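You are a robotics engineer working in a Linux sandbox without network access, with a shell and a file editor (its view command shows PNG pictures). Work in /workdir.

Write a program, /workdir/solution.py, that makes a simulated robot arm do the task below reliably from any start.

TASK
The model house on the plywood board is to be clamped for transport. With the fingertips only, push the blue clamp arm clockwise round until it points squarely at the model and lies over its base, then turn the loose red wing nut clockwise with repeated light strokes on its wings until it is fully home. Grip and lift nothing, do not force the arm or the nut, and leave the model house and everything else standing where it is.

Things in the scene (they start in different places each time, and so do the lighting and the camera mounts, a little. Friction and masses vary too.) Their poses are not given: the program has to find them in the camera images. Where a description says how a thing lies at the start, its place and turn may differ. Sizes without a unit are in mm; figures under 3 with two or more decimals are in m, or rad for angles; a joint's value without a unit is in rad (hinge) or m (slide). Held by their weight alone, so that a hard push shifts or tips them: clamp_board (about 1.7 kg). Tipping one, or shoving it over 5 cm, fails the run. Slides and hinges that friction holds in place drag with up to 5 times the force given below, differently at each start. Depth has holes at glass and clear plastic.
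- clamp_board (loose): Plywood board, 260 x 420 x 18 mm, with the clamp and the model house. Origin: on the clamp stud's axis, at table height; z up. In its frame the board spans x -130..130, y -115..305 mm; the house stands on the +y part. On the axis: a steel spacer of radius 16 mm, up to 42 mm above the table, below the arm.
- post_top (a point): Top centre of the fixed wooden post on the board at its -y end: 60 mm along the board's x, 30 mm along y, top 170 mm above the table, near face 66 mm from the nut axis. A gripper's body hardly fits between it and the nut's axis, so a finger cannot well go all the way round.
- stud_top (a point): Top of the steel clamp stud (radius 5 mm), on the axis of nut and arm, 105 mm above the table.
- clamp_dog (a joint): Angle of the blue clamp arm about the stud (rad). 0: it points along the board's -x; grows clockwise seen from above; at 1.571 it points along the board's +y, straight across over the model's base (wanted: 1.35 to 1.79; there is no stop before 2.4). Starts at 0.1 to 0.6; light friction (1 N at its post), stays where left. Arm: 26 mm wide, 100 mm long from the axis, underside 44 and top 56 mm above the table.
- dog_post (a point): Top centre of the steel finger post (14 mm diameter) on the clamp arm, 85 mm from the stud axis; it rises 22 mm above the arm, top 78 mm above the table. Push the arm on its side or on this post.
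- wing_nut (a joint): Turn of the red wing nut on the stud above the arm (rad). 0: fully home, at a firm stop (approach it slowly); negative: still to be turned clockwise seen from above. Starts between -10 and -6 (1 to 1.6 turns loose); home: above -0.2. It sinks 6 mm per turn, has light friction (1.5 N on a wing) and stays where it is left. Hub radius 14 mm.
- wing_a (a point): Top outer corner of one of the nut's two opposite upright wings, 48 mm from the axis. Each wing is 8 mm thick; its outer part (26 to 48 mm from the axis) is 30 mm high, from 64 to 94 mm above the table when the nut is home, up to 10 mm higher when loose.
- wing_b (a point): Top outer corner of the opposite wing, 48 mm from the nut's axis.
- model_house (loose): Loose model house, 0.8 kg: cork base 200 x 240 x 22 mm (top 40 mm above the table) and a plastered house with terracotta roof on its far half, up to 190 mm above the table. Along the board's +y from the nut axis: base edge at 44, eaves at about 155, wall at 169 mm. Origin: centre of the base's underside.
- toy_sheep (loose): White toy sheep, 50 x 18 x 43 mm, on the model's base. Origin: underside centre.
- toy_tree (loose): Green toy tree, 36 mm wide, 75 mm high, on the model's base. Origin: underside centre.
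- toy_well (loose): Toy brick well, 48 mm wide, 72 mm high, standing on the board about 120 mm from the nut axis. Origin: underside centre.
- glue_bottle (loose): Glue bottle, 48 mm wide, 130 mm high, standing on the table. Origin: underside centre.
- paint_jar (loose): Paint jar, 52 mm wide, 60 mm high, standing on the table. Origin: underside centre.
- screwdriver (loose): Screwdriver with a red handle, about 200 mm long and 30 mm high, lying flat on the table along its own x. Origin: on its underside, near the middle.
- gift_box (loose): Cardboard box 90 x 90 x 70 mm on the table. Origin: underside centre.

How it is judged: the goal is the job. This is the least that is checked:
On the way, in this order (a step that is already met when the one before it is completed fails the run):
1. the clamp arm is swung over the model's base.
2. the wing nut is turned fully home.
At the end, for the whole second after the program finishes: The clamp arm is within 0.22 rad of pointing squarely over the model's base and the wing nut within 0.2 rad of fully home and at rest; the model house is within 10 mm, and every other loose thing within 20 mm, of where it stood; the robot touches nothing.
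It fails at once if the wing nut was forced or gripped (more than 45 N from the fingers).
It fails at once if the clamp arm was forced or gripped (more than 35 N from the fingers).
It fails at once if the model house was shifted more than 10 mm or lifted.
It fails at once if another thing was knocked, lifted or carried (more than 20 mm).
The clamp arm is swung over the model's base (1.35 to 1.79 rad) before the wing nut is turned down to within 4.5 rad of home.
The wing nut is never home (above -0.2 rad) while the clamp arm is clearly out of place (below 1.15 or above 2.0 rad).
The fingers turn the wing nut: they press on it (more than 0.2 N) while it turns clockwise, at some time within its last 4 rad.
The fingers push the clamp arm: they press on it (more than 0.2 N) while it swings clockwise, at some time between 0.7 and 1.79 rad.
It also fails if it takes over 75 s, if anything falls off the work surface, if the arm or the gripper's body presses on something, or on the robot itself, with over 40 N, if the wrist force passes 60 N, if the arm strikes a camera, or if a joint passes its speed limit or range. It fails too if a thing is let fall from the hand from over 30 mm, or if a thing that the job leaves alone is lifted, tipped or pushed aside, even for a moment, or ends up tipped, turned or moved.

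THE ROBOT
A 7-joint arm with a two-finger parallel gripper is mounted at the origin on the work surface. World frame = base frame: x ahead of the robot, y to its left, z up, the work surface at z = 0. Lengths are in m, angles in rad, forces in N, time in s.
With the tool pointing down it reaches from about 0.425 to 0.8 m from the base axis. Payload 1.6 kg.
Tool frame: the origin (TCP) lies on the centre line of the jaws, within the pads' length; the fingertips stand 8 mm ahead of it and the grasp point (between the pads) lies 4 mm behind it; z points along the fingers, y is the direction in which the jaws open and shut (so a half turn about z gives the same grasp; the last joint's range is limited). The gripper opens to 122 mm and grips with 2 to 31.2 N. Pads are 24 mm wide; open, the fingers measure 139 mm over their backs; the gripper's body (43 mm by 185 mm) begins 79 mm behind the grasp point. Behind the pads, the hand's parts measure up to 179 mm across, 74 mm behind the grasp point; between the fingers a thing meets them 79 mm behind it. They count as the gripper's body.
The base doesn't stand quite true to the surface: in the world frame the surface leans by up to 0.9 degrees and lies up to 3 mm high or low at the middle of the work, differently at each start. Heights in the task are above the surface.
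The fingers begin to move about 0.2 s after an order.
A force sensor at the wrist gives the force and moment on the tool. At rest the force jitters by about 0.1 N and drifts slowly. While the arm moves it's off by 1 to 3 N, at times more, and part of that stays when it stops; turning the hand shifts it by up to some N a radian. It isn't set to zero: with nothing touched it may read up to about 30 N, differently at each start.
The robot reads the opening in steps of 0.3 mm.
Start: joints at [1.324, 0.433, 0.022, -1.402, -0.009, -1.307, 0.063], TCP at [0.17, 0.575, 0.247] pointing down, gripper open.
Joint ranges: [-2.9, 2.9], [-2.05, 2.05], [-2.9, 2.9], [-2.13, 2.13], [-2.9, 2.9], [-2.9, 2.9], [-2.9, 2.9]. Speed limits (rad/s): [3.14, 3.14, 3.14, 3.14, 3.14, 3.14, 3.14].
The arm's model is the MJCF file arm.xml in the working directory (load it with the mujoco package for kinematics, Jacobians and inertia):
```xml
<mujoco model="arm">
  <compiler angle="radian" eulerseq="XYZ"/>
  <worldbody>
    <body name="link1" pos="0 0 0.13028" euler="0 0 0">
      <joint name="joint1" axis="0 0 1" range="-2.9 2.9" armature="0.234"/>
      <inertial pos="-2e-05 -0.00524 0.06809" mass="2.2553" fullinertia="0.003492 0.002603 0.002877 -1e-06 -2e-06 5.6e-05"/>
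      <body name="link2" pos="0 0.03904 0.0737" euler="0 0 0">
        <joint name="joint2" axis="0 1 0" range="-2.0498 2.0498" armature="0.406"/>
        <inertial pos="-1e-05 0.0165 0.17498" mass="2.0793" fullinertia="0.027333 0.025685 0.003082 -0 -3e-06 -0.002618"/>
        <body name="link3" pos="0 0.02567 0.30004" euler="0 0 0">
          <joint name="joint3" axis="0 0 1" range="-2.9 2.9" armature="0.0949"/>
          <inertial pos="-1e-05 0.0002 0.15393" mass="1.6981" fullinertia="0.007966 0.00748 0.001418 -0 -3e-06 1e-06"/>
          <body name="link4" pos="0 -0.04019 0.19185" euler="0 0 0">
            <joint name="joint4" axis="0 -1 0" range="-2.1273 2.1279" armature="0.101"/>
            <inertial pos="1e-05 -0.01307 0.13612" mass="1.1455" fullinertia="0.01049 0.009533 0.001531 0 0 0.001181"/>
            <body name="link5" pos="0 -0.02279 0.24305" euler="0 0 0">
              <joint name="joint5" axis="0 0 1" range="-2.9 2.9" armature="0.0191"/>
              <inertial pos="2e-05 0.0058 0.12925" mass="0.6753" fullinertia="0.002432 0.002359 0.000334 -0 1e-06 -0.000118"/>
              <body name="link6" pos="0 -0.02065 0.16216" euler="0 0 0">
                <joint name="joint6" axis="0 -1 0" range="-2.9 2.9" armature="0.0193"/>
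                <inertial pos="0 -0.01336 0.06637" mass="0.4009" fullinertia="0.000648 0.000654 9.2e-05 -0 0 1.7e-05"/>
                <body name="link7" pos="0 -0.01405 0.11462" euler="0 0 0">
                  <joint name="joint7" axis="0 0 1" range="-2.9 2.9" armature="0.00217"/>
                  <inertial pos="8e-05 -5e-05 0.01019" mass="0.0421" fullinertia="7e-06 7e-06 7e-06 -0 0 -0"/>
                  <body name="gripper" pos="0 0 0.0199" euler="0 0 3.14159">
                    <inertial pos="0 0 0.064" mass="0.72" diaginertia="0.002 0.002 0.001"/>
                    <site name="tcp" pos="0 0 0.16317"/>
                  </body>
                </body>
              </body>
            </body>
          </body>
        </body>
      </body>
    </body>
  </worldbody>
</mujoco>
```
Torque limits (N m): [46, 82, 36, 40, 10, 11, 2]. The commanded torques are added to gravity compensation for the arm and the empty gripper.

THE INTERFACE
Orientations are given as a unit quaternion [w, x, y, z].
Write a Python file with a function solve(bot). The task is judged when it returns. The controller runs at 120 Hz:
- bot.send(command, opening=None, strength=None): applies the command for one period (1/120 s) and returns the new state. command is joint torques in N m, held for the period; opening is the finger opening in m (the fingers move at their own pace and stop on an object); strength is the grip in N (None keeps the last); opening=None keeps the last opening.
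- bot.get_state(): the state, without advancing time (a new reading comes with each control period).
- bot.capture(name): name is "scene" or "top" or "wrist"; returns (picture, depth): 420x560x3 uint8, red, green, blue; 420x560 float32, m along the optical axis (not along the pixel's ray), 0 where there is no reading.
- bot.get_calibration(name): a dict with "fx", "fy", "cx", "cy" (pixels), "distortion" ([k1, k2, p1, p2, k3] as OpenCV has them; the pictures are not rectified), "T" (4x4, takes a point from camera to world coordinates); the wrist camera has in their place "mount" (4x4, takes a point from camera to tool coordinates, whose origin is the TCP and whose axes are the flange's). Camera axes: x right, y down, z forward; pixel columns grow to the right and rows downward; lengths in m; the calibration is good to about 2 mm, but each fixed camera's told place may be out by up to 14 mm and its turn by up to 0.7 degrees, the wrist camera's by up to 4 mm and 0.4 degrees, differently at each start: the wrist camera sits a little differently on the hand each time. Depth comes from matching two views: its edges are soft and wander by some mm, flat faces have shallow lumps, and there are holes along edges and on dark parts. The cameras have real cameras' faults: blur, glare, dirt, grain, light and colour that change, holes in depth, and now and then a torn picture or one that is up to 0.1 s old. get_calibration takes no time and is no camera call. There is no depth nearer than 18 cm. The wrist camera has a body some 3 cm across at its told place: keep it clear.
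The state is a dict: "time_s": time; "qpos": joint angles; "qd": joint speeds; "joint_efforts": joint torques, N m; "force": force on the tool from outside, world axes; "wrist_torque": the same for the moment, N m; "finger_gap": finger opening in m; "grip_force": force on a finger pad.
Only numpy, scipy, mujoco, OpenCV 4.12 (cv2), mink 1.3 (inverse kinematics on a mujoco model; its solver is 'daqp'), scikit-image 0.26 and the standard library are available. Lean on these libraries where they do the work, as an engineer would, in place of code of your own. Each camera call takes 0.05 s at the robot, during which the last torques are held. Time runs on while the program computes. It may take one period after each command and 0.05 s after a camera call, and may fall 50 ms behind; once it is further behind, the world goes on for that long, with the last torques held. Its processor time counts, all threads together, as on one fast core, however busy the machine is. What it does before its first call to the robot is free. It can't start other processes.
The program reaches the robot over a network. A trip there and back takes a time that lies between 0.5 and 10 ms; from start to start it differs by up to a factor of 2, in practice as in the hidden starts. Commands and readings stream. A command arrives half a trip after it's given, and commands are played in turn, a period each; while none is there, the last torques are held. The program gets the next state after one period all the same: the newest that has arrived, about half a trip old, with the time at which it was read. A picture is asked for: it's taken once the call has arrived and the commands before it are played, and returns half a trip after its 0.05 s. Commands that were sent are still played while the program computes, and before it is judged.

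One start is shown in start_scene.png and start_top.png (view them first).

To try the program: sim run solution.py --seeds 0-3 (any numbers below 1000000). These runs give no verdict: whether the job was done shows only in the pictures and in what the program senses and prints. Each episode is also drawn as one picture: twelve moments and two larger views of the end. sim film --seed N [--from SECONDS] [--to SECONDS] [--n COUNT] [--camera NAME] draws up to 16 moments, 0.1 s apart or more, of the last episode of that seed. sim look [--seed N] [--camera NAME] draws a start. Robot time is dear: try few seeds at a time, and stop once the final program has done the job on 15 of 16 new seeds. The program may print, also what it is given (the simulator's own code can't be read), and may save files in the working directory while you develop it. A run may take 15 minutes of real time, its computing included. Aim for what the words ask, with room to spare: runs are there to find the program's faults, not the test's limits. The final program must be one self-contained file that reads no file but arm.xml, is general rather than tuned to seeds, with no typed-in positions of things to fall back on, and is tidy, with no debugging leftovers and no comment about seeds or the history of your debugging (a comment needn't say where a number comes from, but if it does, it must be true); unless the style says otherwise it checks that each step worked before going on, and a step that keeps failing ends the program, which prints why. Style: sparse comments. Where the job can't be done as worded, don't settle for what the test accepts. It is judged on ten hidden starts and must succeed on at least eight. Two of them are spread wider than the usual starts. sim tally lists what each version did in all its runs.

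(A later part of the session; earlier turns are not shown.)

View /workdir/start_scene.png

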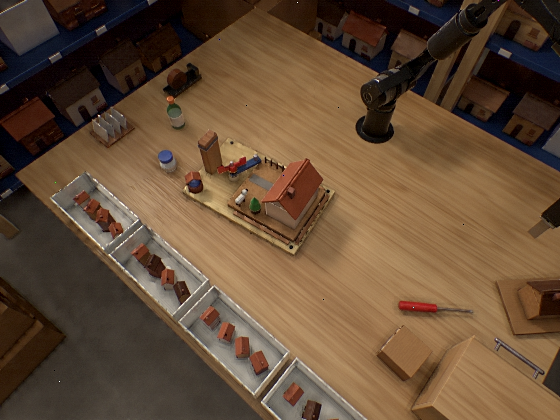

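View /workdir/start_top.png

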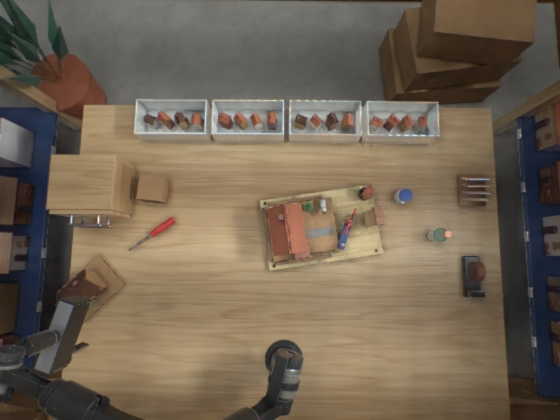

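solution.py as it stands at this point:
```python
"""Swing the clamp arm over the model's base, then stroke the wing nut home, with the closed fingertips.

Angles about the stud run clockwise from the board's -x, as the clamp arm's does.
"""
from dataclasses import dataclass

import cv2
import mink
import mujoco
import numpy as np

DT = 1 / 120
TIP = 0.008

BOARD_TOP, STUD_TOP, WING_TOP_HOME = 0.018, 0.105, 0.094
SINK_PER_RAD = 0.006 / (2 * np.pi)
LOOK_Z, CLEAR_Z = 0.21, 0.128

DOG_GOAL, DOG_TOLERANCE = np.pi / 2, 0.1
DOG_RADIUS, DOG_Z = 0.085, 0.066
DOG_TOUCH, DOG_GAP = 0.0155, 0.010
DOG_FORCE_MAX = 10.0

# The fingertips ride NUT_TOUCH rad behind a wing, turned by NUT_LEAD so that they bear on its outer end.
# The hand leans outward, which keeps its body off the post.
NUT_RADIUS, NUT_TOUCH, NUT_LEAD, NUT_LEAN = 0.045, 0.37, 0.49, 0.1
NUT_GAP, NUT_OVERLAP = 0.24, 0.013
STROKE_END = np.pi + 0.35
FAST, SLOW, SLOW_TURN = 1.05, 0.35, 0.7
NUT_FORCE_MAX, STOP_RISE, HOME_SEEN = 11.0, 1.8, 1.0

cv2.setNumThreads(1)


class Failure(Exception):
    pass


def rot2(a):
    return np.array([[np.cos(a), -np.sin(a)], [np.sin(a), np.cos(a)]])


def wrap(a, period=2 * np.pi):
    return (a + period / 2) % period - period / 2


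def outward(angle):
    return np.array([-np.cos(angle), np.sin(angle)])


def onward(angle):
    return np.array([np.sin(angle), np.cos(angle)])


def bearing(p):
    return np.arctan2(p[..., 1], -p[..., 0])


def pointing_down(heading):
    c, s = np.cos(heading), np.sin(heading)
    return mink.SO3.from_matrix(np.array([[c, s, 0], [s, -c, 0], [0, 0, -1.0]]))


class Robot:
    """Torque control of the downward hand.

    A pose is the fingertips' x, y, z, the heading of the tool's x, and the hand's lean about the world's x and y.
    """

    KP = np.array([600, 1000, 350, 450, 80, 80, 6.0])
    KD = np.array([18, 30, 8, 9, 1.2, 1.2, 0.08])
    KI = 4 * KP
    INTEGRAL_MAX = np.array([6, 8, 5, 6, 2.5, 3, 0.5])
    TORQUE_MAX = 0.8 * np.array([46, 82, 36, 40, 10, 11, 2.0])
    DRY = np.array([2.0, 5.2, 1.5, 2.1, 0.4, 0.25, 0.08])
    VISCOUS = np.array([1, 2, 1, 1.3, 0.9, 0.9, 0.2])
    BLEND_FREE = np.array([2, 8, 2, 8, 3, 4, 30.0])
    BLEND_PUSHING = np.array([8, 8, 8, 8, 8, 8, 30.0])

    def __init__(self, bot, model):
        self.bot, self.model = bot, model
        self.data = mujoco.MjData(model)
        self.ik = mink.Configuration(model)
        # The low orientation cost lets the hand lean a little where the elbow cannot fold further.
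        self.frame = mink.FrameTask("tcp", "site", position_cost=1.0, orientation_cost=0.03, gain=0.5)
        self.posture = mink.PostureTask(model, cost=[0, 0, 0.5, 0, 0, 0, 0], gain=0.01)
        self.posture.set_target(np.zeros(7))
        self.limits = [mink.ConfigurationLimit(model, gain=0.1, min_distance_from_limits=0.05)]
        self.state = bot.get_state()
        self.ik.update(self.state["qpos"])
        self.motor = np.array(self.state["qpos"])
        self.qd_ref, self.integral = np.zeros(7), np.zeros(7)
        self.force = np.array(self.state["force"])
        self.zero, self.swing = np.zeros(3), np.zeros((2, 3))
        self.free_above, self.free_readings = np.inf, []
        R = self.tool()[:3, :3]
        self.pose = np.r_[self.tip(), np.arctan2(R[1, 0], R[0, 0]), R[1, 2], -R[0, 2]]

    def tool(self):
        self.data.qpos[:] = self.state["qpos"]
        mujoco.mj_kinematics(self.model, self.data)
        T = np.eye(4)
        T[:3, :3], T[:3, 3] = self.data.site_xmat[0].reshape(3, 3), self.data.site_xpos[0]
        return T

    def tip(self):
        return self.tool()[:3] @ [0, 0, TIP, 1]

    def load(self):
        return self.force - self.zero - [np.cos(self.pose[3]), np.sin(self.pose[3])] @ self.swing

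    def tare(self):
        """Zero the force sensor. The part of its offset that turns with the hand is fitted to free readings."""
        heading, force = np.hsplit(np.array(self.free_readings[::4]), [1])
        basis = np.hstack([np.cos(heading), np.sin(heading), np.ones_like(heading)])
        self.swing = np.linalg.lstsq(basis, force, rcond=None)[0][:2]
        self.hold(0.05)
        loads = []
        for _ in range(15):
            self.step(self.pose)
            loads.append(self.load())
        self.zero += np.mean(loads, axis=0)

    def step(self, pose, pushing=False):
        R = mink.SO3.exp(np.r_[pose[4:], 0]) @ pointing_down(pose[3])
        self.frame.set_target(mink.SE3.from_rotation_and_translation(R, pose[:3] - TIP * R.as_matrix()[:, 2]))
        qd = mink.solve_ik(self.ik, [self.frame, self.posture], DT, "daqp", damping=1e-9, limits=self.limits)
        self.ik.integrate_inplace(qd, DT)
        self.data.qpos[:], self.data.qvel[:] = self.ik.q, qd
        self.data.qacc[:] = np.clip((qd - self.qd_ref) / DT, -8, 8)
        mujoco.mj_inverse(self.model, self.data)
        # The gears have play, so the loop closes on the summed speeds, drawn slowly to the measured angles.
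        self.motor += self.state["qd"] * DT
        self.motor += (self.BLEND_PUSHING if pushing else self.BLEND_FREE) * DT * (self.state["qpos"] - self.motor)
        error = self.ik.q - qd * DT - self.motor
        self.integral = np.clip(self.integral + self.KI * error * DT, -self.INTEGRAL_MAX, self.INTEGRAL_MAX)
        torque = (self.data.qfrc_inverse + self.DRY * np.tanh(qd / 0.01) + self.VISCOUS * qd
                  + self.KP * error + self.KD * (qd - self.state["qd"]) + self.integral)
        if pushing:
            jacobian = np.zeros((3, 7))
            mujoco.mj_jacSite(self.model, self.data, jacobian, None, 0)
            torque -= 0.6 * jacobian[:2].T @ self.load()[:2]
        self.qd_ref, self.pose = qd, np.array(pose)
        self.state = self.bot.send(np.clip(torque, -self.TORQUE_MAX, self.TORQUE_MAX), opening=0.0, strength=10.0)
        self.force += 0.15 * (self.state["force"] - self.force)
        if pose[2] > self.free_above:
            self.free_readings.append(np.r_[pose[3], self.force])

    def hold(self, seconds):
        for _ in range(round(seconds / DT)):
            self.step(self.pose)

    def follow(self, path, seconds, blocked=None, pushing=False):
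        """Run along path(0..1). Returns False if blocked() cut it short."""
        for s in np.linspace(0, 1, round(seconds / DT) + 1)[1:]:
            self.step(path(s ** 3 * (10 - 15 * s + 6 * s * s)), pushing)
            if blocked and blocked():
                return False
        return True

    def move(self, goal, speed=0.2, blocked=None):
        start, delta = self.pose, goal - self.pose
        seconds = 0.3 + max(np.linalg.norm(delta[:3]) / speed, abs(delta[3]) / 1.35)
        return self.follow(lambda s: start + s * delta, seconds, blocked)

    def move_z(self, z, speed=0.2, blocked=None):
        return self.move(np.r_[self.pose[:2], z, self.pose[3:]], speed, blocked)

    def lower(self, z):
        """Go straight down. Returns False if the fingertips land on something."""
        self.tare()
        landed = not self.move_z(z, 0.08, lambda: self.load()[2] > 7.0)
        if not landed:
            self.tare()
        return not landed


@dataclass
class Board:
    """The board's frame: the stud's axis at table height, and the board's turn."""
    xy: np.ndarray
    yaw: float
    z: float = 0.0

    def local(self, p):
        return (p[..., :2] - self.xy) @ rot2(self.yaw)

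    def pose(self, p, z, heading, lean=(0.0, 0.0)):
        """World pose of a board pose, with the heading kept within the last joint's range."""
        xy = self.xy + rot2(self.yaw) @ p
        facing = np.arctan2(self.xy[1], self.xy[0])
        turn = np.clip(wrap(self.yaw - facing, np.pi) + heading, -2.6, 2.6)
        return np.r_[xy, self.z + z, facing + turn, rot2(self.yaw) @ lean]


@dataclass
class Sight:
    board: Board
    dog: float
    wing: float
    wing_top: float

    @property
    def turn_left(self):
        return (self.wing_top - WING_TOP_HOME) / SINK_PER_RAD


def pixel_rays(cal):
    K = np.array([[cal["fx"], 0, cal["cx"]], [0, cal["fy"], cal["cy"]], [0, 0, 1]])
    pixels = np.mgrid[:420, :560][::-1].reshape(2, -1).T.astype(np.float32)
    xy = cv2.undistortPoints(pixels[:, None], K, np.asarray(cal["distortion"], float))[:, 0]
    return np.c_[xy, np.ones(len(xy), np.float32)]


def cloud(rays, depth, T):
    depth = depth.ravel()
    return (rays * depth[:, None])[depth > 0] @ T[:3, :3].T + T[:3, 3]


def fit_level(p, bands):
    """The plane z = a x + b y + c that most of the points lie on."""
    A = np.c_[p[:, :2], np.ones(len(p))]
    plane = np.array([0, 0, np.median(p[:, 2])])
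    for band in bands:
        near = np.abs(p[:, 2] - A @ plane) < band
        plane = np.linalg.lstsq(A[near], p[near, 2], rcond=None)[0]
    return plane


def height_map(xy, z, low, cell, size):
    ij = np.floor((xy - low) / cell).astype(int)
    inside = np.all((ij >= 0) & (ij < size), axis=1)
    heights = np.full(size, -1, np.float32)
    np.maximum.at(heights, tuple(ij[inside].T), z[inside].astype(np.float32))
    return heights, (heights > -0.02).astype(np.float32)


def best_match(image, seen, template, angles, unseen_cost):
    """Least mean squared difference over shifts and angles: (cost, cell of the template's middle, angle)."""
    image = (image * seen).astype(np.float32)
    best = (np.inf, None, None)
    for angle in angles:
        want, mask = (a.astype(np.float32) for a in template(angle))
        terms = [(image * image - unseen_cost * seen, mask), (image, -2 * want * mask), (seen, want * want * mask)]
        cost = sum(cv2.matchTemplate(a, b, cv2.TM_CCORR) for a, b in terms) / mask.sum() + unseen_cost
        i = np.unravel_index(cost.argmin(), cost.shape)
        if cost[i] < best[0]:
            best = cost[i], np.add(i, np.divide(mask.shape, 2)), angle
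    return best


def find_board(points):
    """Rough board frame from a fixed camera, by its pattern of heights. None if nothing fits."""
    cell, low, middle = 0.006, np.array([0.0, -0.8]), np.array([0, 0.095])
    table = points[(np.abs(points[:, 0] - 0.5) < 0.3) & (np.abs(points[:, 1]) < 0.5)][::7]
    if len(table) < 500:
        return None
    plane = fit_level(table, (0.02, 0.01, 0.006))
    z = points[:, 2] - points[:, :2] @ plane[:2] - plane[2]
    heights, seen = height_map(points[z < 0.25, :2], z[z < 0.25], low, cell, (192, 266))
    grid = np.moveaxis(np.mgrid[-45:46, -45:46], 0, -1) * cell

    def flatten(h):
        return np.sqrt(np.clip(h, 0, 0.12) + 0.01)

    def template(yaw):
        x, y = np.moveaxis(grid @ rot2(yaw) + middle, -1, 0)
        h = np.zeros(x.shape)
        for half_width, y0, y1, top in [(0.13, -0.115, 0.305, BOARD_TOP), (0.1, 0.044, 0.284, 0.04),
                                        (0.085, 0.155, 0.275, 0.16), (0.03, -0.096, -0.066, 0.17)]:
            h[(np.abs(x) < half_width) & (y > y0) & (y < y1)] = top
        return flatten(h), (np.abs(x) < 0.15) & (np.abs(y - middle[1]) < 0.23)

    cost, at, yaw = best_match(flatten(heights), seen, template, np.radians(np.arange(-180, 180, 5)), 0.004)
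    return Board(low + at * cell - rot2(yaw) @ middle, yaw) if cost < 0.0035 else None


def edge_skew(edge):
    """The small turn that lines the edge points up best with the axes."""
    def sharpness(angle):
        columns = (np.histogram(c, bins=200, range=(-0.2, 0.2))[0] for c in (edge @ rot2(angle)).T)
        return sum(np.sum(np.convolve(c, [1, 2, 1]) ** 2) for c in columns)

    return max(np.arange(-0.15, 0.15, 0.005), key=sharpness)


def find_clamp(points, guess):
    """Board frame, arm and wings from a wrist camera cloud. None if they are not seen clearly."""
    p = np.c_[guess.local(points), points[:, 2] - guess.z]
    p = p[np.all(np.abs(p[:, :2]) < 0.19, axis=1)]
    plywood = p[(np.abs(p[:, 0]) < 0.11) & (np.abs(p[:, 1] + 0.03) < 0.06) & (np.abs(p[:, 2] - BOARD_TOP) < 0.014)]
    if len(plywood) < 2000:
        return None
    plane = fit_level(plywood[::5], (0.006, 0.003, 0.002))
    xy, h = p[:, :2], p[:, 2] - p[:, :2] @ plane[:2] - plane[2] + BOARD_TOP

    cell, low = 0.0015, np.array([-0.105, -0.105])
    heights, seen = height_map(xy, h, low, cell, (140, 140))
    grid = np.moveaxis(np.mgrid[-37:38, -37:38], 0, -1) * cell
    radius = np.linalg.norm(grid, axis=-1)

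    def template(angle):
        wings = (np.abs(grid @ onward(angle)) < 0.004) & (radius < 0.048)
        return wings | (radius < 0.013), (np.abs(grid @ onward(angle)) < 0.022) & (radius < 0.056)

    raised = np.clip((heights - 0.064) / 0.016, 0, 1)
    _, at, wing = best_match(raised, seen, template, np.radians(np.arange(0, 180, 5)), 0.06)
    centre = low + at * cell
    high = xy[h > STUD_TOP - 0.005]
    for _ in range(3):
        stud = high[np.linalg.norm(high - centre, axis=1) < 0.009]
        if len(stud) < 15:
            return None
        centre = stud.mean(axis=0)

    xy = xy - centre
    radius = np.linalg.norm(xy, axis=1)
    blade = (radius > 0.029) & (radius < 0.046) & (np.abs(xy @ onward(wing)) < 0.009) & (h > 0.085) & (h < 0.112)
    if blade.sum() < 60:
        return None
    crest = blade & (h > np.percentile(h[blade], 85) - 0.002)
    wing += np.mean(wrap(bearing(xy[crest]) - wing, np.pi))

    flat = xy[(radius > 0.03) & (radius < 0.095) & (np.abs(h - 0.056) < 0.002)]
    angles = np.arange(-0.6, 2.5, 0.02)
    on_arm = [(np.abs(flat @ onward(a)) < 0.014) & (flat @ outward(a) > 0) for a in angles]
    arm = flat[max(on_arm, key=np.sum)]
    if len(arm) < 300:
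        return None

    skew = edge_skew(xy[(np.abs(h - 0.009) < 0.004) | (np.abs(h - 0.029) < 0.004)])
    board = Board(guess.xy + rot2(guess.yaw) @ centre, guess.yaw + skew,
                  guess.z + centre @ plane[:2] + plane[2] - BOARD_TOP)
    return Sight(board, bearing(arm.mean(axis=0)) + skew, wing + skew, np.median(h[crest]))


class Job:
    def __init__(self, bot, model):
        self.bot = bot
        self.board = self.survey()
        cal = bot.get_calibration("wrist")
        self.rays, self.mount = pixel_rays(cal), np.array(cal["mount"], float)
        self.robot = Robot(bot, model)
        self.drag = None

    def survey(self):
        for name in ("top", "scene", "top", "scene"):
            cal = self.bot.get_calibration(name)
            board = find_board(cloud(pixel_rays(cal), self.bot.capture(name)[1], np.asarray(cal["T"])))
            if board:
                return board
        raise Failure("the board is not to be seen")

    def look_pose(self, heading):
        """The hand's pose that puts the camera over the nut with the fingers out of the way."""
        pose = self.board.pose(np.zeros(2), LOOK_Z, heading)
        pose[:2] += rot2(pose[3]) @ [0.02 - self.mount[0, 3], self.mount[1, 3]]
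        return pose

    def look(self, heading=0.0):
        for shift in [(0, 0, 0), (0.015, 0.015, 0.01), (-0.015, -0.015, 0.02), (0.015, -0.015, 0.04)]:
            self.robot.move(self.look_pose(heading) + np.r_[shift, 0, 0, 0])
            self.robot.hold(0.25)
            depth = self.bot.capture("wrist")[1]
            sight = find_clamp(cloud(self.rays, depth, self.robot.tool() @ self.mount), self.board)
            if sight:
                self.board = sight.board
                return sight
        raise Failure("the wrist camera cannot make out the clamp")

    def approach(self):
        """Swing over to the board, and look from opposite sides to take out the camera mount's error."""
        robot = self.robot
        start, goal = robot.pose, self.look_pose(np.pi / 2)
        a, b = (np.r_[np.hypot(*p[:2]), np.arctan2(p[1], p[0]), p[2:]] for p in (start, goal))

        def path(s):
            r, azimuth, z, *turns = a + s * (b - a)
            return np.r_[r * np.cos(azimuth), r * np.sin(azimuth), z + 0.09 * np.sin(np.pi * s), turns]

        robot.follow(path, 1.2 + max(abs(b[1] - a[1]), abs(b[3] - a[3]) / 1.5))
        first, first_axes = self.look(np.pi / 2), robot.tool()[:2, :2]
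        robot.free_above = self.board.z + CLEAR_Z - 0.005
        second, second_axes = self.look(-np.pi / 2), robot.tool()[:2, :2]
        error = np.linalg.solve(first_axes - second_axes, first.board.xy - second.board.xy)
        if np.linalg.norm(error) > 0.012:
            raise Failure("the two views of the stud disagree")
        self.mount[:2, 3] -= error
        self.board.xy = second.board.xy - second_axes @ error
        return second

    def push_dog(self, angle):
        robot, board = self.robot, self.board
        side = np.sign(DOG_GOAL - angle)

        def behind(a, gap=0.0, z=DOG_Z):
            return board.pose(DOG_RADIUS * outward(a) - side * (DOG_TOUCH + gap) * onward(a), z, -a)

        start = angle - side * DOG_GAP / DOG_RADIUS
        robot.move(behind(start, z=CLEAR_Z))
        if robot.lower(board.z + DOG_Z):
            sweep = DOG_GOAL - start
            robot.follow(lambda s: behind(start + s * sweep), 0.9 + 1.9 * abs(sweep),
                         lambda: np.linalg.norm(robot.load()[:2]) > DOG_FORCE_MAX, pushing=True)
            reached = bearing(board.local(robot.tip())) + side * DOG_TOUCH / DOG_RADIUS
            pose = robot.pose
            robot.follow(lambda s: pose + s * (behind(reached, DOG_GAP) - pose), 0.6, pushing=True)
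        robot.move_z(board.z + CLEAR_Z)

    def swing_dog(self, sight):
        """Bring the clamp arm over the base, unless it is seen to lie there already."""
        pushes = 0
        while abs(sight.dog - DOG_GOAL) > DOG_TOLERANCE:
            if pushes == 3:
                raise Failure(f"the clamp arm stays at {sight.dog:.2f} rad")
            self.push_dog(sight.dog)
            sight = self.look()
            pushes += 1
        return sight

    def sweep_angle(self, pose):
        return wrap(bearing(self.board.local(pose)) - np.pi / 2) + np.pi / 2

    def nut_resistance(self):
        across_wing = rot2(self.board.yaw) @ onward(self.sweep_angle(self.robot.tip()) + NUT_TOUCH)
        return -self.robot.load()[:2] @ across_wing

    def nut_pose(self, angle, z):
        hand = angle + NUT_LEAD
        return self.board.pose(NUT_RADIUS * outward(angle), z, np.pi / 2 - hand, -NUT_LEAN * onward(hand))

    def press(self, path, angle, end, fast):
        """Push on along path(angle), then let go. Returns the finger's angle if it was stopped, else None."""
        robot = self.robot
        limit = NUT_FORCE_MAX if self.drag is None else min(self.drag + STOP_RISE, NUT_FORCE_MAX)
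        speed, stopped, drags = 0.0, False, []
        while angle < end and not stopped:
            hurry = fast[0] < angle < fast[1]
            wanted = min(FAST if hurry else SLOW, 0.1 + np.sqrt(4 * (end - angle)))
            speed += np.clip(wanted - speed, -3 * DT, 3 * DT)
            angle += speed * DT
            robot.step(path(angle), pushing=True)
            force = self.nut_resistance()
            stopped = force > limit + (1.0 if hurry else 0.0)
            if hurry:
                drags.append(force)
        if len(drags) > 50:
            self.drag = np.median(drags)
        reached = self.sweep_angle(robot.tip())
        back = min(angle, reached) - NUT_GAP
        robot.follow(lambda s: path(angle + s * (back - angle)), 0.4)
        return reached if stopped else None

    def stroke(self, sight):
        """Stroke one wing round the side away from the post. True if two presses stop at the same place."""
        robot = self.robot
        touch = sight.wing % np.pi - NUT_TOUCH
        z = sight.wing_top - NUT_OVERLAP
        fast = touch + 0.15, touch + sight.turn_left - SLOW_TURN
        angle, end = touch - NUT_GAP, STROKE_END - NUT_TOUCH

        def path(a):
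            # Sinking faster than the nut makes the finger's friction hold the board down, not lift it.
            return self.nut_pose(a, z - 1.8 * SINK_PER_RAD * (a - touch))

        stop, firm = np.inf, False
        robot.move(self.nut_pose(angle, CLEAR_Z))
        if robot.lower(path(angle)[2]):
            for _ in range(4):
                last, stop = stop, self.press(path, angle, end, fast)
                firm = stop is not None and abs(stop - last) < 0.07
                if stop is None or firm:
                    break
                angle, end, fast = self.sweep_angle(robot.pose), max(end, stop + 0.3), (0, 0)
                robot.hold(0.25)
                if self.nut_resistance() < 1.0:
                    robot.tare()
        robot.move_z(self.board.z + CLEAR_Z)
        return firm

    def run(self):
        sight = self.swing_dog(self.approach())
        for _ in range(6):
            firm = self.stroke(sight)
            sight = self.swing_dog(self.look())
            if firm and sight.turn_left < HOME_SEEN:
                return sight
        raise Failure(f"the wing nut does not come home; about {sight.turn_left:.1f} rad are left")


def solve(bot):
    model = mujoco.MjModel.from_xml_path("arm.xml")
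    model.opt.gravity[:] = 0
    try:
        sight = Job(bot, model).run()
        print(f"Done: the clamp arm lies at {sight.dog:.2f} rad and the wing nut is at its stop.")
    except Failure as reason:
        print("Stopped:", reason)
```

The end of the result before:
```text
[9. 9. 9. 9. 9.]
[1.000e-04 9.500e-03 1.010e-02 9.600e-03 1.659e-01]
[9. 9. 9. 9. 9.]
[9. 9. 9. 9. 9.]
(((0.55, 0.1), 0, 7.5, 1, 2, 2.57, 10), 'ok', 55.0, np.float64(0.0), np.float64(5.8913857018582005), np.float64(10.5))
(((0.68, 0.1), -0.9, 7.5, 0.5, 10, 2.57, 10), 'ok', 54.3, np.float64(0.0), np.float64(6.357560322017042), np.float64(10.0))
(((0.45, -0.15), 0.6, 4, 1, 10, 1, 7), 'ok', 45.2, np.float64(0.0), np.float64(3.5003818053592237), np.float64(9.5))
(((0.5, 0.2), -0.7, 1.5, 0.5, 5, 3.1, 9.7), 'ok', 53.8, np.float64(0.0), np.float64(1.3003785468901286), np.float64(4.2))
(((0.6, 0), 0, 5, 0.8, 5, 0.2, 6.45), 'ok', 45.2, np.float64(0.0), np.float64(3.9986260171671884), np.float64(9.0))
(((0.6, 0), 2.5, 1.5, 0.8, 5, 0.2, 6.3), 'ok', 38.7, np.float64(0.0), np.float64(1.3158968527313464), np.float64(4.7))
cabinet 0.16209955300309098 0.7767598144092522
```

```bash
cd /workdir; cat > t13.py <<'E'
import pickle,glob,sys
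from solution import *
import solution
from multiprocessing import Pool
bm=solution.best_match; last=[0]
def b(*a): last[0]=bm(*a); return last[0]
solution.best_match=b
def vis(f):
    d=pickle.load(open(f,'rb')); rng=np.random.default_rng(0); o=[]
    for i,(P,g) in enumerate(d['views']):
        r=find_clamp(P,Board(*g)); c0=last[0][0]
        for k in range(5):
            a=rng.uniform(0,6.3); G=Board(r.board.xy+.036*outward(a),r.board.yaw+rng.uniform(-.11,.11),r.board.z+rng.uniform(-.009,.009)); last[0]=None; s=find_clamp(P,G)
            if s is None or np.linalg.norm(s.board.xy-r.board.xy)>.002 or abs(s.dog-r.dog)>.05: o.append((i,s is None,G.local(r.board.xy).round(3),round(G.z-r.board.z,4),c0,last[0] and (last[0][0],last[0][1]*.0015-.105)))
    return o
with Pool(4) as p:
    for r in p.map(vis,sorted(glob.glob('data/r_*'))[-7:]): print(*r,sep='\n'); print('--')
E
python t13.py
```

```text
(1, True, array([-0.011,  0.034]), np.float64(0.0089), np.float32(0.05447443), (np.float32(0.042925093), array([ 0.00825, -0.04425])))
(2, True, array([-0.031,  0.019]), np.float64(0.0078), np.float32(0.04830215), (np.float32(0.047896955), array([ 0.04875, -0.04875])))
(2, True, array([-0.034, -0.012]), np.float64(-0.0032), np.float32(0.04830215), (np.float32(0.050244376), array([0.04875, 0.03675])))
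(5, True, array([-0.036,  0.004]), np.float64(0.0089), np.float32(0.052174434), (np.float32(0.04835597), array([ 0.04875, -0.00825])))
(5, True, array([-0.036,  0.002]), np.float64(0.0038), np.float32(0.052174434), (np.float32(0.04742616), array([ 0.04875, -0.03075])))
--
(2, True, array([-0.034, -0.011]), np.float64(-0.002), np.float32(0.033459432), (np.float32(0.047724072), array([0.04725, 0.04425])))
--
(2, True, array([-0.034,  0.01 ]), np.float64(0.0078), np.float32(0.051417828), (np.float32(0.047156908), array([ 0.04875, -0.00675])))
(5, True, array([-0.036, -0.005]), np.float64(0.0089), np.float32(0.043360952), (np.float32(0.047072597), array([ 0.04425, -0.02925])))
(5, True, array([-0.035, -0.007]), np.float64(0.0038), np.float32(0.043360952), (np.float32(0.047144864), array([ 0.04425, -0.02775])))
--
(2, True, array([-0.03,  0.02]), np.float64(-0.0066), np.float32(0.062473428), (np.float32(0.052060064), array([0.04875, 0.02475])))
(2, True, array([-0.03, -0.02]), np.float64(0.0078), np.float32(0.062473428), (np.float32(0.048889928), array([ 0.04875, -0.04575])))
(2, True, array([-0.036, -0.001]), np.float64(-0.002), np.float32(0.062473428), (np.float32(0.047016393), array([ 0.04725, -0.04875])))
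--
(2, True, array([-0.034,  0.01 ]), np.float64(0.0078), np.float32(0.060554046), (np.float32(0.047409836), array([ 0.04875, -0.01275])))
--
(2, True, array([-0.03,  0.02]), np.float64(-0.0066), np.float32(0.06755518), (np.float32(0.051243547), array([0.04875, 0.01125])))
(2, True, array([-0.025,  0.026]), np.float64(-0.0034), np.float32(0.06755518), (np.float32(0.06588514), array([ 0.04875, -0.04125])))
(2, True, array([-0.03, -0.02]), np.float64(0.0078), np.float32(0.06755518), (np.float32(0.048777517), array([ 0.04875, -0.04275])))
(2, True, array([-0.036, -0.001]), np.float64(-0.002), np.float32(0.06755518), (np.float32(0.04687588), array([ 0.04575, -0.00675])))
--

--
```

```bash
cd /workdir; sed -i 's/np.arange(0, 180, 5)), 0.06)/np.arange(0, 180, 5)), 0.16)/' solution.py; python t13.py; cat solution.py devtail.py > dev.py; sim run dev.py --seeds 10-13 | grep -v drawn
```

```text

--

--

--

--

--

--

--
seed 10: ran (49.06 s, 0.38 s of it while the program computed)
  peaks (forces smoothed over 0.04 s; joint_speed as a share of its limit): {'wrist_N': 4.49, 'joint_speed': 0.75}
  printed:
      3.7 look xy [ 496.3 -179.2] yaw 0.040 z -3.7 dog 0.294 wing 0.114 left 9.19
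      6.6 look xy [ 500.7 -174.7] yaw 0.040 z -3.7 dog 0.287 wing 0.111 left 9.28
     15.9 look xy [ 498.2 -176.6] yaw 0.040 z -3.7 dog 1.561 wing 0.119 left 9.51
          stroke False drag 1.6 max 3.0 end 3.50 r 42..48 presses 1
     25.8 look xy [ 498.5 -176.5] yaw 0.035 z -3.7 dog 1.558 wing 0.345 left 5.99
          stroke False drag 1.5 max 2.6 end 3.50 r 44..47 presses 1
     35.4 look xy [ 498.4 -176.6] yaw 0.040 z -3.7 dog 1.559 wing 0.357 left 2.74
          stroke True drag 1.6 max 3.6 end 3.17 r 40..50 presses 2
     47.6 look xy [ 498.5 -176.7] yaw 0.035 z -3.7 dog 1.553 wing 0.001 left 0.11
    Done: the clamp arm lies at 1.55 rad and the wing nut is at its stop.
    data/r_1799218736268027780.pkl
seed 11: ran (45.9 s, 0.25 s of it while the program computed)
  peaks (forces smoothed over 0.04 s; joint_speed as a share of its limit): {'wrist_N': 4.49, 'joint_speed': 0.76}
  printed:
      3.5 look xy [ 528.6 -164.9] yaw -0.344 z -5.7 dog 0.225 wing 3.025 left 6.21
      6.5 look xy [ 525.5 -155.7] yaw -0.349 z -5.8 dog 0.207 wing 3.032 left 6.27
     16.0 look xy [ 527.  -160.7] yaw -0.344 z -5.8 dog 1.582 wing 3.038 left 6.34
          stroke False drag 1.5 max 1.7 end 3.49 r 44..47 presses 1
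     23.0 look xy [ 526.9 -160.6] yaw -0.339 z -5.8 dog 1.585 wing 0.375 left 6.02
          stroke False drag 1.6 max 2.3 end 3.47 r 43..47 presses 1
     32.5 look xy [ 527.2 -160.5] yaw -0.344 z -5.8 dog 1.580 wing 0.326 left 2.87
          stroke True drag 1.7 max 3.5 end 3.15 r 40..47 presses 2
     44.5 look xy [ 526.9 -160.4] yaw -0.344 z -5.8 dog 1.590 wing 0.007 left 0.14
    Done: the clamp arm lies at 1.59 rad and the wing nut is at its stop.
    data/r_1799218728090048210.pkl
seed 12: ran (55.35 s, 0.15 s of it while the program computed)
  peaks (forces smoothed over 0.04 s; joint_speed as a share of its limit): {'wrist_N': 4.11, 'joint_speed': 0.75}
  printed:
      3.1 look xy [578.5  79. ] yaw -0.160 z 4.4 dog 0.571 wing 3.101 left 8.59
      6.0 look xy [577.1  76.7] yaw -0.160 z 4.4 dog 0.564 wing 3.092 left 8.71
     14.6 look xy [577.2  78. ] yaw -0.160 z 4.4 dog 1.593 wing 3.107 left 8.65
          stroke False drag None max 2.2 end 3.56 r 43..49 presses 1
     21.4 look xy [577.4  77.6] yaw -0.155 z 4.4 dog 1.590 wing 0.458 left 8.28
          stroke False drag 1.7 max 2.3 end 3.49 r 44..48 presses 1
     30.8 look xy [576.6  77.3] yaw -0.155 z 4.4 dog 1.604 wing 0.374 left 4.96
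          stroke False drag 1.8 max 2.4 end 3.47 r 43..47 presses 1
     40.3 look xy [577.7  77.3] yaw -0.160 z 4.5 dog 1.581 wing 0.377 left 1.89
          stroke True drag 1.5 max 3.6 end 3.14 r 43..47 presses 2
     53.9 look xy [577.1  77.8] yaw -0.155 z 4.4 dog 1.602 wing 0.000 left -0.70
    Done: the clamp arm lies at 1.60 rad and the wing nut is at its stop.
    data/r_1799218769050803882.pkl
seed 13: ran (55.47 s, 0.43 s of it while the program computed)
  peaks (forces smoothed over 0.04 s; joint_speed as a share of its limit): {'wrist_N': 4.05, 'joint_speed': 0.76}
  printed:
      3.3 look xy [546.3  32.1] yaw 0.077 z 0.6 dog 0.276 wing 2.848 left 9.45
      6.3 look xy [539.   30.8] yaw 0.082 z 0.8 dog 0.266 wing 2.865 left 9.34
     15.7 look xy [542.6  30.9] yaw 0.072 z 0.7 dog 1.564 wing 2.848 left 9.56
          stroke False drag 1.3 max 2.2 end 3.51 r 41..49 presses 1
     22.7 look xy [542.8  30.8] yaw 0.082 z 0.7 dog 1.559 wing 0.390 left 8.76
          stroke False drag 1.5 max 2.0 end 3.50 r 43..47 presses 1
     32.2 look xy [542.4  31.1] yaw 0.077 z 0.7 dog 1.561 wing 0.368 left 5.69
          stroke False drag 1.7 max 2.3 end 3.48 r 44..47 presses 1
     41.7 look xy [542.7  30.8] yaw 0.077 z 0.7 dog 1.566 wing 0.365 left 2.55
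          stroke True drag 1.6 max 3.5 end 3.14 r 41..49 presses 2
     54.1 look xy [542.5  31. ] yaw 0.082 z 0.7 dog 1.571 wing 3.136 left -0.32
    Done: the clamp arm lies at 1.57 rad and the wing nut is at its stop.
    data/r_1799218759074637271.pkl
4 run
```

```bash
cd /workdir; cat solution.py; awk 'length>120' solution.py
```

```text
"""Swing the clamp arm over the model's base, then stroke the wing nut home, with the closed fingertips.

Angles about the stud run clockwise from the board's -x, as the clamp arm's does.
"""
from dataclasses import dataclass

import cv2
import mink
import mujoco
import numpy as np

DT = 1 / 120
TIP = 0.008

BOARD_TOP, STUD_TOP, WING_TOP_HOME = 0.018, 0.105, 0.094
SINK_PER_RAD = 0.006 / (2 * np.pi)
LOOK_Z, CLEAR_Z = 0.21, 0.128

DOG_GOAL, DOG_TOLERANCE = np.pi / 2, 0.1
DOG_RADIUS, DOG_Z = 0.085, 0.066
DOG_TOUCH, DOG_GAP = 0.0155, 0.010
DOG_FORCE_MAX = 10.0

# The fingertips ride NUT_TOUCH rad behind a wing, turned by NUT_LEAD so that they bear on its outer end.
# The hand leans outward, which keeps its body off the post.
NUT_RADIUS, NUT_TOUCH, NUT_LEAD, NUT_LEAN = 0.045, 0.37, 0.49, 0.1
NUT_GAP, NUT_OVERLAP = 0.24, 0.013
STROKE_END = np.pi + 0.35
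FAST, SLOW, SLOW_TURN = 1.05, 0.35, 0.7
NUT_FORCE_MAX, STOP_RISE, HOME_SEEN = 11.0, 1.8, 1.0

cv2.setNumThreads(1)


class Failure(Exception):
    pass


def rot2(a):
    return np.array([[np.cos(a), -np.sin(a)], [np.sin(a), np.cos(a)]])


def wrap(a, period=2 * np.pi):
    return (a + period / 2) % period - period / 2


def outward(angle):
    return np.array([-np.cos(angle), np.sin(angle)])


def onward(angle):
    return np.array([np.sin(angle), np.cos(angle)])


def bearing(p):
    return np.arctan2(p[..., 1], -p[..., 0])


def pointing_down(heading):
    c, s = np.cos(heading), np.sin(heading)
    return mink.SO3.from_matrix(np.array([[c, s, 0], [s, -c, 0], [0, 0, -1.0]]))


class Robot:
    """Torque control of the downward hand.

    A pose is the fingertips' x, y, z, the heading of the tool's x, and the hand's lean about the world's x and y.
    """

    KP = np.array([600, 1000, 350, 450, 80, 80, 6.0])
    KD = np.array([18, 30, 8, 9, 1.2, 1.2, 0.08])
    KI = 4 * KP
    INTEGRAL_MAX = np.array([6, 8, 5, 6, 2.5, 3, 0.5])
    TORQUE_MAX = 0.8 * np.array([46, 82, 36, 40, 10, 11, 2.0])
    DRY = np.array([2.0, 5.2, 1.5, 2.1, 0.4, 0.25, 0.08])
    VISCOUS = np.array([1, 2, 1, 1.3, 0.9, 0.9, 0.2])
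    BLEND_FREE = np.array([2, 8, 2, 8, 3, 4, 30.0])
    BLEND_PUSHING = np.array([8, 8, 8, 8, 8, 8, 30.0])

    def __init__(self, bot, model):
        self.bot, self.model = bot, model
        self.data = mujoco.MjData(model)
        self.ik = mink.Configuration(model)
        # The low orientation cost lets the hand lean a little where the elbow cannot fold further.
        self.frame = mink.FrameTask("tcp", "site", position_cost=1.0, orientation_cost=0.03, gain=0.5)
        self.posture = mink.PostureTask(model, cost=[0, 0, 0.5, 0, 0, 0, 0], gain=0.01)
        self.posture.set_target(np.zeros(7))
        self.limits = [mink.ConfigurationLimit(model, gain=0.1, min_distance_from_limits=0.05)]
        self.state = bot.get_state()
        self.ik.update(self.state["qpos"])
        self.motor = np.array(self.state["qpos"])
        self.qd_ref, self.integral = np.zeros(7), np.zeros(7)
        self.force = np.array(self.state["force"])
        self.zero, self.swing = np.zeros(3), np.zeros((2, 3))
        self.free_above, self.free_readings = np.inf, []
        R = self.tool()[:3, :3]
        self.pose = np.r_[self.tip(), np.arctan2(R[1, 0], R[0, 0]), R[1, 2], -R[0, 2]]

    def tool(self):
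        self.data.qpos[:] = self.state["qpos"]
        mujoco.mj_kinematics(self.model, self.data)
        T = np.eye(4)
        T[:3, :3], T[:3, 3] = self.data.site_xmat[0].reshape(3, 3), self.data.site_xpos[0]
        return T

    def tip(self):
        return self.tool()[:3] @ [0, 0, TIP, 1]

    def load(self):
        return self.force - self.zero - [np.cos(self.pose[3]), np.sin(self.pose[3])] @ self.swing

    def tare(self):
        """Zero the force sensor. The part of its offset that turns with the hand is fitted to free readings."""
        heading, force = np.hsplit(np.array(self.free_readings[::4]), [1])
        basis = np.hstack([np.cos(heading), np.sin(heading), np.ones_like(heading)])
        self.swing = np.linalg.lstsq(basis, force, rcond=None)[0][:2]
        self.hold(0.05)
        loads = []
        for _ in range(15):
            self.step(self.pose)
            loads.append(self.load())
        self.zero += np.mean(loads, axis=0)

    def step(self, pose, pushing=False):
        R = mink.SO3.exp(np.r_[pose[4:], 0]) @ pointing_down(pose[3])
        self.frame.set_target(mink.SE3.from_rotation_and_translation(R, pose[:3] - TIP * R.as_matrix()[:, 2]))
        qd = mink.solve_ik(self.ik, [self.frame, self.posture], DT, "daqp", damping=1e-9, limits=self.limits)
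        self.ik.integrate_inplace(qd, DT)
        self.data.qpos[:], self.data.qvel[:] = self.ik.q, qd
        self.data.qacc[:] = np.clip((qd - self.qd_ref) / DT, -8, 8)
        mujoco.mj_inverse(self.model, self.data)
        # The gears have play, so the loop closes on the summed speeds, drawn slowly to the measured angles.
        self.motor += self.state["qd"] * DT
        self.motor += (self.BLEND_PUSHING if pushing else self.BLEND_FREE) * DT * (self.state["qpos"] - self.motor)
        error = self.ik.q - qd * DT - self.motor
        self.integral = np.clip(self.integral + self.KI * error * DT, -self.INTEGRAL_MAX, self.INTEGRAL_MAX)
        torque = (self.data.qfrc_inverse + self.DRY * np.tanh(qd / 0.01) + self.VISCOUS * qd
                  + self.KP * error + self.KD * (qd - self.state["qd"]) + self.integral)
        if pushing:
            jacobian = np.zeros((3, 7))
            mujoco.mj_jacSite(self.model, self.data, jacobian, None, 0)
            torque -= 0.6 * jacobian[:2].T @ self.load()[:2]
        self.qd_ref, self.pose = qd, np.array(pose)
        self.state = self.bot.send(np.clip(torque, -self.TORQUE_MAX, self.TORQUE_MAX), opening=0.0, strength=10.0)
        self.force += 0.15 * (self.state["force"] - self.force)
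        if pose[2] > self.free_above:
            self.free_readings.append(np.r_[pose[3], self.force])

    def hold(self, seconds):
        for _ in range(round(seconds / DT)):
            self.step(self.pose)

    def follow(self, path, seconds, blocked=None, pushing=False):
        """Run along path(0..1). Returns False if blocked() cut it short."""
        for s in np.linspace(0, 1, round(seconds / DT) + 1)[1:]:
            self.step(path(s ** 3 * (10 - 15 * s + 6 * s * s)), pushing)
            if blocked and blocked():
                return False
        return True

    def move(self, goal, speed=0.2, blocked=None):
        start, delta = self.pose, goal - self.pose
        seconds = 0.3 + max(np.linalg.norm(delta[:3]) / speed, abs(delta[3]) / 1.35)
        return self.follow(lambda s: start + s * delta, seconds, blocked)

    def move_z(self, z, speed=0.2, blocked=None):
        return self.move(np.r_[self.pose[:2], z, self.pose[3:]], speed, blocked)

    def lower(self, z):
        """Go straight down. Returns False if the fingertips land on something."""
        self.tare()
        landed = not self.move_z(z, 0.08, lambda: self.load()[2] > 7.0)
        if not landed:
            self.tare()
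        return not landed


@dataclass
class Board:
    """The board's frame: the stud's axis at table height, and the board's turn."""
    xy: np.ndarray
    yaw: float
    z: float = 0.0

    def local(self, p):
        return (p[..., :2] - self.xy) @ rot2(self.yaw)

    def pose(self, p, z, heading, lean=(0.0, 0.0)):
        """World pose of a board pose, with the heading kept within the last joint's range."""
        xy = self.xy + rot2(self.yaw) @ p
        facing = np.arctan2(self.xy[1], self.xy[0])
        turn = np.clip(wrap(self.yaw - facing, np.pi) + heading, -2.6, 2.6)
        return np.r_[xy, self.z + z, facing + turn, rot2(self.yaw) @ lean]


@dataclass
class Sight:
    board: Board
    dog: float
    wing: float
    wing_top: float

    @property
    def turn_left(self):
        return (self.wing_top - WING_TOP_HOME) / SINK_PER_RAD


def pixel_rays(cal):
    K = np.array([[cal["fx"], 0, cal["cx"]], [0, cal["fy"], cal["cy"]], [0, 0, 1]])
    pixels = np.mgrid[:420, :560][::-1].reshape(2, -1).T.astype(np.float32)
    xy = cv2.undistortPoints(pixels[:, None], K, np.asarray(cal["distortion"], float))[:, 0]
    return np.c_[xy, np.ones(len(xy), np.float32)]


def cloud(rays, depth, T):
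    depth = depth.ravel()
    return (rays * depth[:, None])[depth > 0] @ T[:3, :3].T + T[:3, 3]


def fit_level(p, bands):
    """The plane z = a x + b y + c that most of the points lie on."""
    A = np.c_[p[:, :2], np.ones(len(p))]
    plane = np.array([0, 0, np.median(p[:, 2])])
    for band in bands:
        near = np.abs(p[:, 2] - A @ plane) < band
        plane = np.linalg.lstsq(A[near], p[near, 2], rcond=None)[0]
    return plane


def height_map(xy, z, low, cell, size):
    ij = np.floor((xy - low) / cell).astype(int)
    inside = np.all((ij >= 0) & (ij < size), axis=1)
    heights = np.full(size, -1, np.float32)
    np.maximum.at(heights, tuple(ij[inside].T), z[inside].astype(np.float32))
    return heights, (heights > -0.02).astype(np.float32)


def best_match(image, seen, template, angles, unseen_cost):
    """Least mean squared difference over shifts and angles: (cost, cell of the template's middle, angle)."""
    image = (image * seen).astype(np.float32)
    best = (np.inf, None, None)
    for angle in angles:
        want, mask = (a.astype(np.float32) for a in template(angle))
        terms = [(image * image - unseen_cost * seen, mask), (image, -2 * want * mask), (seen, want * want * mask)]
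        cost = sum(cv2.matchTemplate(a, b, cv2.TM_CCORR) for a, b in terms) / mask.sum() + unseen_cost
        i = np.unravel_index(cost.argmin(), cost.shape)
        if cost[i] < best[0]:
            best = cost[i], np.add(i, np.divide(mask.shape, 2)), angle
    return best


def find_board(points):
    """Rough board frame from a fixed camera, by its pattern of heights. None if nothing fits."""
    cell, low, middle = 0.006, np.array([0.0, -0.8]), np.array([0, 0.095])
    table = points[(np.abs(points[:, 0] - 0.5) < 0.3) & (np.abs(points[:, 1]) < 0.5)][::7]
    if len(table) < 500:
        return None
    plane = fit_level(table, (0.02, 0.01, 0.006))
    z = points[:, 2] - points[:, :2] @ plane[:2] - plane[2]
    heights, seen = height_map(points[z < 0.25, :2], z[z < 0.25], low, cell, (192, 266))
    grid = np.moveaxis(np.mgrid[-45:46, -45:46], 0, -1) * cell

    def flatten(h):
        return np.sqrt(np.clip(h, 0, 0.12) + 0.01)

    def template(yaw):
        x, y = np.moveaxis(grid @ rot2(yaw) + middle, -1, 0)
        h = np.zeros(x.shape)
        for half_width, y0, y1, top in [(0.13, -0.115, 0.305, BOARD_TOP), (0.1, 0.044, 0.284, 0.04),
                                        (0.085, 0.155, 0.275, 0.16), (0.03, -0.096, -0.066, 0.17)]:
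            h[(np.abs(x) < half_width) & (y > y0) & (y < y1)] = top
        return flatten(h), (np.abs(x) < 0.15) & (np.abs(y - middle[1]) < 0.23)

    cost, at, yaw = best_match(flatten(heights), seen, template, np.radians(np.arange(-180, 180, 5)), 0.004)
    return Board(low + at * cell - rot2(yaw) @ middle, yaw) if cost < 0.0035 else None


def edge_skew(edge):
    """The small turn that lines the edge points up best with the axes."""
    def sharpness(angle):
        columns = (np.histogram(c, bins=200, range=(-0.2, 0.2))[0] for c in (edge @ rot2(angle)).T)
        return sum(np.sum(np.convolve(c, [1, 2, 1]) ** 2) for c in columns)

    return max(np.arange(-0.15, 0.15, 0.005), key=sharpness)


def find_clamp(points, guess):
    """Board frame, arm and wings from a wrist camera cloud. None if they are not seen clearly."""
    p = np.c_[guess.local(points), points[:, 2] - guess.z]
    p = p[np.all(np.abs(p[:, :2]) < 0.19, axis=1)]
    plywood = p[(np.abs(p[:, 0]) < 0.11) & (np.abs(p[:, 1] + 0.03) < 0.06) & (np.abs(p[:, 2] - BOARD_TOP) < 0.014)]
    if len(plywood) < 2000:
        return None
    plane = fit_level(plywood[::5], (0.006, 0.003, 0.002))
    xy, h = p[:, :2], p[:, 2] - p[:, :2] @ plane[:2] - plane[2] + BOARD_TOP

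    cell, low = 0.0015, np.array([-0.105, -0.105])
    heights, seen = height_map(xy, h, low, cell, (140, 140))
    grid = np.moveaxis(np.mgrid[-37:38, -37:38], 0, -1) * cell
    radius = np.linalg.norm(grid, axis=-1)

    def template(angle):
        wings = (np.abs(grid @ onward(angle)) < 0.004) & (radius < 0.048)
        return wings | (radius < 0.013), (np.abs(grid @ onward(angle)) < 0.022) & (radius < 0.056)

    raised = np.clip((heights - 0.064) / 0.016, 0, 1)
    _, at, wing = best_match(raised, seen, template, np.radians(np.arange(0, 180, 5)), 0.16)
    centre = low + at * cell
    high = xy[h > STUD_TOP - 0.005]
    for _ in range(3):
        stud = high[np.linalg.norm(high - centre, axis=1) < 0.009]
        if len(stud) < 15:
            return None
        centre = stud.mean(axis=0)

    xy = xy - centre
    radius = np.linalg.norm(xy, axis=1)
    blade = (radius > 0.029) & (radius < 0.046) & (np.abs(xy @ onward(wing)) < 0.009) & (h > 0.085) & (h < 0.112)
    if blade.sum() < 60:
        return None
    crest = blade & (h > np.percentile(h[blade], 85) - 0.002)
    wing += np.mean(wrap(bearing(xy[crest]) - wing, np.pi))

    flat = xy[(radius > 0.03) & (radius < 0.095) & (np.abs(h - 0.056) < 0.002)]
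    angles = np.arange(-0.6, 2.5, 0.02)
    on_arm = [(np.abs(flat @ onward(a)) < 0.014) & (flat @ outward(a) > 0) for a in angles]
    arm = flat[max(on_arm, key=np.sum)]
    if len(arm) < 300:
        return None

    skew = edge_skew(xy[(np.abs(h - 0.009) < 0.004) | (np.abs(h - 0.029) < 0.004)])
    board = Board(guess.xy + rot2(guess.yaw) @ centre, guess.yaw + skew,
                  guess.z + centre @ plane[:2] + plane[2] - BOARD_TOP)
    return Sight(board, bearing(arm.mean(axis=0)) + skew, wing + skew, np.median(h[crest]))


class Job:
    def __init__(self, bot, model):
        self.bot = bot
        self.board = self.survey()
        cal = bot.get_calibration("wrist")
        self.rays, self.mount = pixel_rays(cal), np.array(cal["mount"], float)
        self.robot = Robot(bot, model)
        self.drag = None

    def survey(self):
        for name in ("top", "scene", "top", "scene"):
            cal = self.bot.get_calibration(name)
            board = find_board(cloud(pixel_rays(cal), self.bot.capture(name)[1], np.asarray(cal["T"])))
            if board:
                return board
        raise Failure("the board is not to be seen")

    def look_pose(self, heading):
        """The hand's pose that puts the camera over the nut with the fingers out of the way."""
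        pose = self.board.pose(np.zeros(2), LOOK_Z, heading)
        pose[:2] += rot2(pose[3]) @ [0.02 - self.mount[0, 3], self.mount[1, 3]]
        return pose

    def look(self, heading=0.0):
        for shift in [(0, 0, 0), (0.015, 0.015, 0.01), (-0.015, -0.015, 0.02), (0.015, -0.015, 0.04)]:
            self.robot.move(self.look_pose(heading) + np.r_[shift, 0, 0, 0])
            self.robot.hold(0.25)
            depth = self.bot.capture("wrist")[1]
            sight = find_clamp(cloud(self.rays, depth, self.robot.tool() @ self.mount), self.board)
            if sight:
                self.board = sight.board
                return sight
        raise Failure("the wrist camera cannot make out the clamp")

    def approach(self):
        """Swing over to the board, and look from opposite sides to take out the camera mount's error."""
        robot = self.robot
        start, goal = robot.pose, self.look_pose(np.pi / 2)
        a, b = (np.r_[np.hypot(*p[:2]), np.arctan2(p[1], p[0]), p[2:]] for p in (start, goal))

        def path(s):
            r, azimuth, z, *turns = a + s * (b - a)
            return np.r_[r * np.cos(azimuth), r * np.sin(azimuth), z + 0.09 * np.sin(np.pi * s), turns]

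        robot.follow(path, 1.2 + max(abs(b[1] - a[1]), abs(b[3] - a[3]) / 1.5))
        first, first_axes = self.look(np.pi / 2), robot.tool()[:2, :2]
        robot.free_above = self.board.z + CLEAR_Z - 0.005
        second, second_axes = self.look(-np.pi / 2), robot.tool()[:2, :2]
        error = np.linalg.solve(first_axes - second_axes, first.board.xy - second.board.xy)
        if np.linalg.norm(error) > 0.012:
            raise Failure("the two views of the stud disagree")
        self.mount[:2, 3] -= error
        self.board.xy = second.board.xy - second_axes @ error
        return second

    def push_dog(self, angle):
        robot, board = self.robot, self.board
        side = np.sign(DOG_GOAL - angle)

        def behind(a, gap=0.0, z=DOG_Z):
            return board.pose(DOG_RADIUS * outward(a) - side * (DOG_TOUCH + gap) * onward(a), z, -a)

        start = angle - side * DOG_GAP / DOG_RADIUS
        robot.move(behind(start, z=CLEAR_Z))
        if robot.lower(board.z + DOG_Z):
            sweep = DOG_GOAL - start
            robot.follow(lambda s: behind(start + s * sweep), 0.9 + 1.9 * abs(sweep),
                         lambda: np.linalg.norm(robot.load()[:2]) > DOG_FORCE_MAX, pushing=True)
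            reached = bearing(board.local(robot.tip())) + side * DOG_TOUCH / DOG_RADIUS
            pose = robot.pose
            robot.follow(lambda s: pose + s * (behind(reached, DOG_GAP) - pose), 0.6, pushing=True)
        robot.move_z(board.z + CLEAR_Z)

    def swing_dog(self, sight):
        """Bring the clamp arm over the base, unless it is seen to lie there already."""
        pushes = 0
        while abs(sight.dog - DOG_GOAL) > DOG_TOLERANCE:
            if pushes == 3:
                raise Failure(f"the clamp arm stays at {sight.dog:.2f} rad")
            self.push_dog(sight.dog)
            sight = self.look()
            pushes += 1
        return sight

    def sweep_angle(self, pose):
        return wrap(bearing(self.board.local(pose)) - np.pi / 2) + np.pi / 2

    def nut_resistance(self):
        across_wing = rot2(self.board.yaw) @ onward(self.sweep_angle(self.robot.tip()) + NUT_TOUCH)
        return -self.robot.load()[:2] @ across_wing

    def nut_pose(self, angle, z):
        hand = angle + NUT_LEAD
        return self.board.pose(NUT_RADIUS * outward(angle), z, np.pi / 2 - hand, -NUT_LEAN * onward(hand))

    def press(self, path, angle, end, fast):
        """Push on along path(angle), then let go. Returns the finger's angle if it was stopped, else None."""
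        robot = self.robot
        limit = NUT_FORCE_MAX if self.drag is None else min(self.drag + STOP_RISE, NUT_FORCE_MAX)
        speed, stopped, drags = 0.0, False, []
        while angle < end and not stopped:
            hurry = fast[0] < angle < fast[1]
            wanted = min(FAST if hurry else SLOW, 0.1 + np.sqrt(4 * (end - angle)))
            speed += np.clip(wanted - speed, -3 * DT, 3 * DT)
            angle += speed * DT
            robot.step(path(angle), pushing=True)
            force = self.nut_resistance()
            stopped = force > limit + (1.0 if hurry else 0.0)
            if hurry:
                drags.append(force)
        if len(drags) > 50:
            self.drag = np.median(drags)
        reached = self.sweep_angle(robot.tip())
        back = min(angle, reached) - NUT_GAP
        robot.follow(lambda s: path(angle + s * (back - angle)), 0.4)
        return reached if stopped else None

    def stroke(self, sight):
        """Stroke one wing round the side away from the post. True if two presses stop at the same place."""
        robot = self.robot
        touch = sight.wing % np.pi - NUT_TOUCH
        z = sight.wing_top - NUT_OVERLAP
        fast = touch + 0.15, touch + sight.turn_left - SLOW_TURN
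        angle, end = touch - NUT_GAP, STROKE_END - NUT_TOUCH

        def path(a):
            # Sinking faster than the nut makes the finger's friction hold the board down, not lift it.
            return self.nut_pose(a, z - 1.8 * SINK_PER_RAD * (a - touch))

        stop, firm = np.inf, False
        robot.move(self.nut_pose(angle, CLEAR_Z))
        if robot.lower(path(angle)[2]):
            for _ in range(4):
                last, stop = stop, self.press(path, angle, end, fast)
                firm = stop is not None and abs(stop - last) < 0.07
                if stop is None or firm:
                    break
                angle, end, fast = self.sweep_angle(robot.pose), max(end, stop + 0.3), (0, 0)
                robot.hold(0.25)
                if self.nut_resistance() < 1.0:
                    robot.tare()
        robot.move_z(self.board.z + CLEAR_Z)
        return firm

    def run(self):
        sight = self.swing_dog(self.approach())
        for _ in range(6):
            firm = self.stroke(sight)
            sight = self.swing_dog(self.look())
            if firm and sight.turn_left < HOME_SEEN:
                return sight
        raise Failure(f"the wing nut does not come home; about {sight.turn_left:.1f} rad are left")


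def solve(bot):
    model = mujoco.MjModel.from_xml_path("arm.xml")
    model.opt.gravity[:] = 0
    try:
        sight = Job(bot, model).run()
        print(f"Done: the clamp arm lies at {sight.dog:.2f} rad and the wing nut is at its stop.")
    except Failure as reason:
        print("Stopped:", reason)
```

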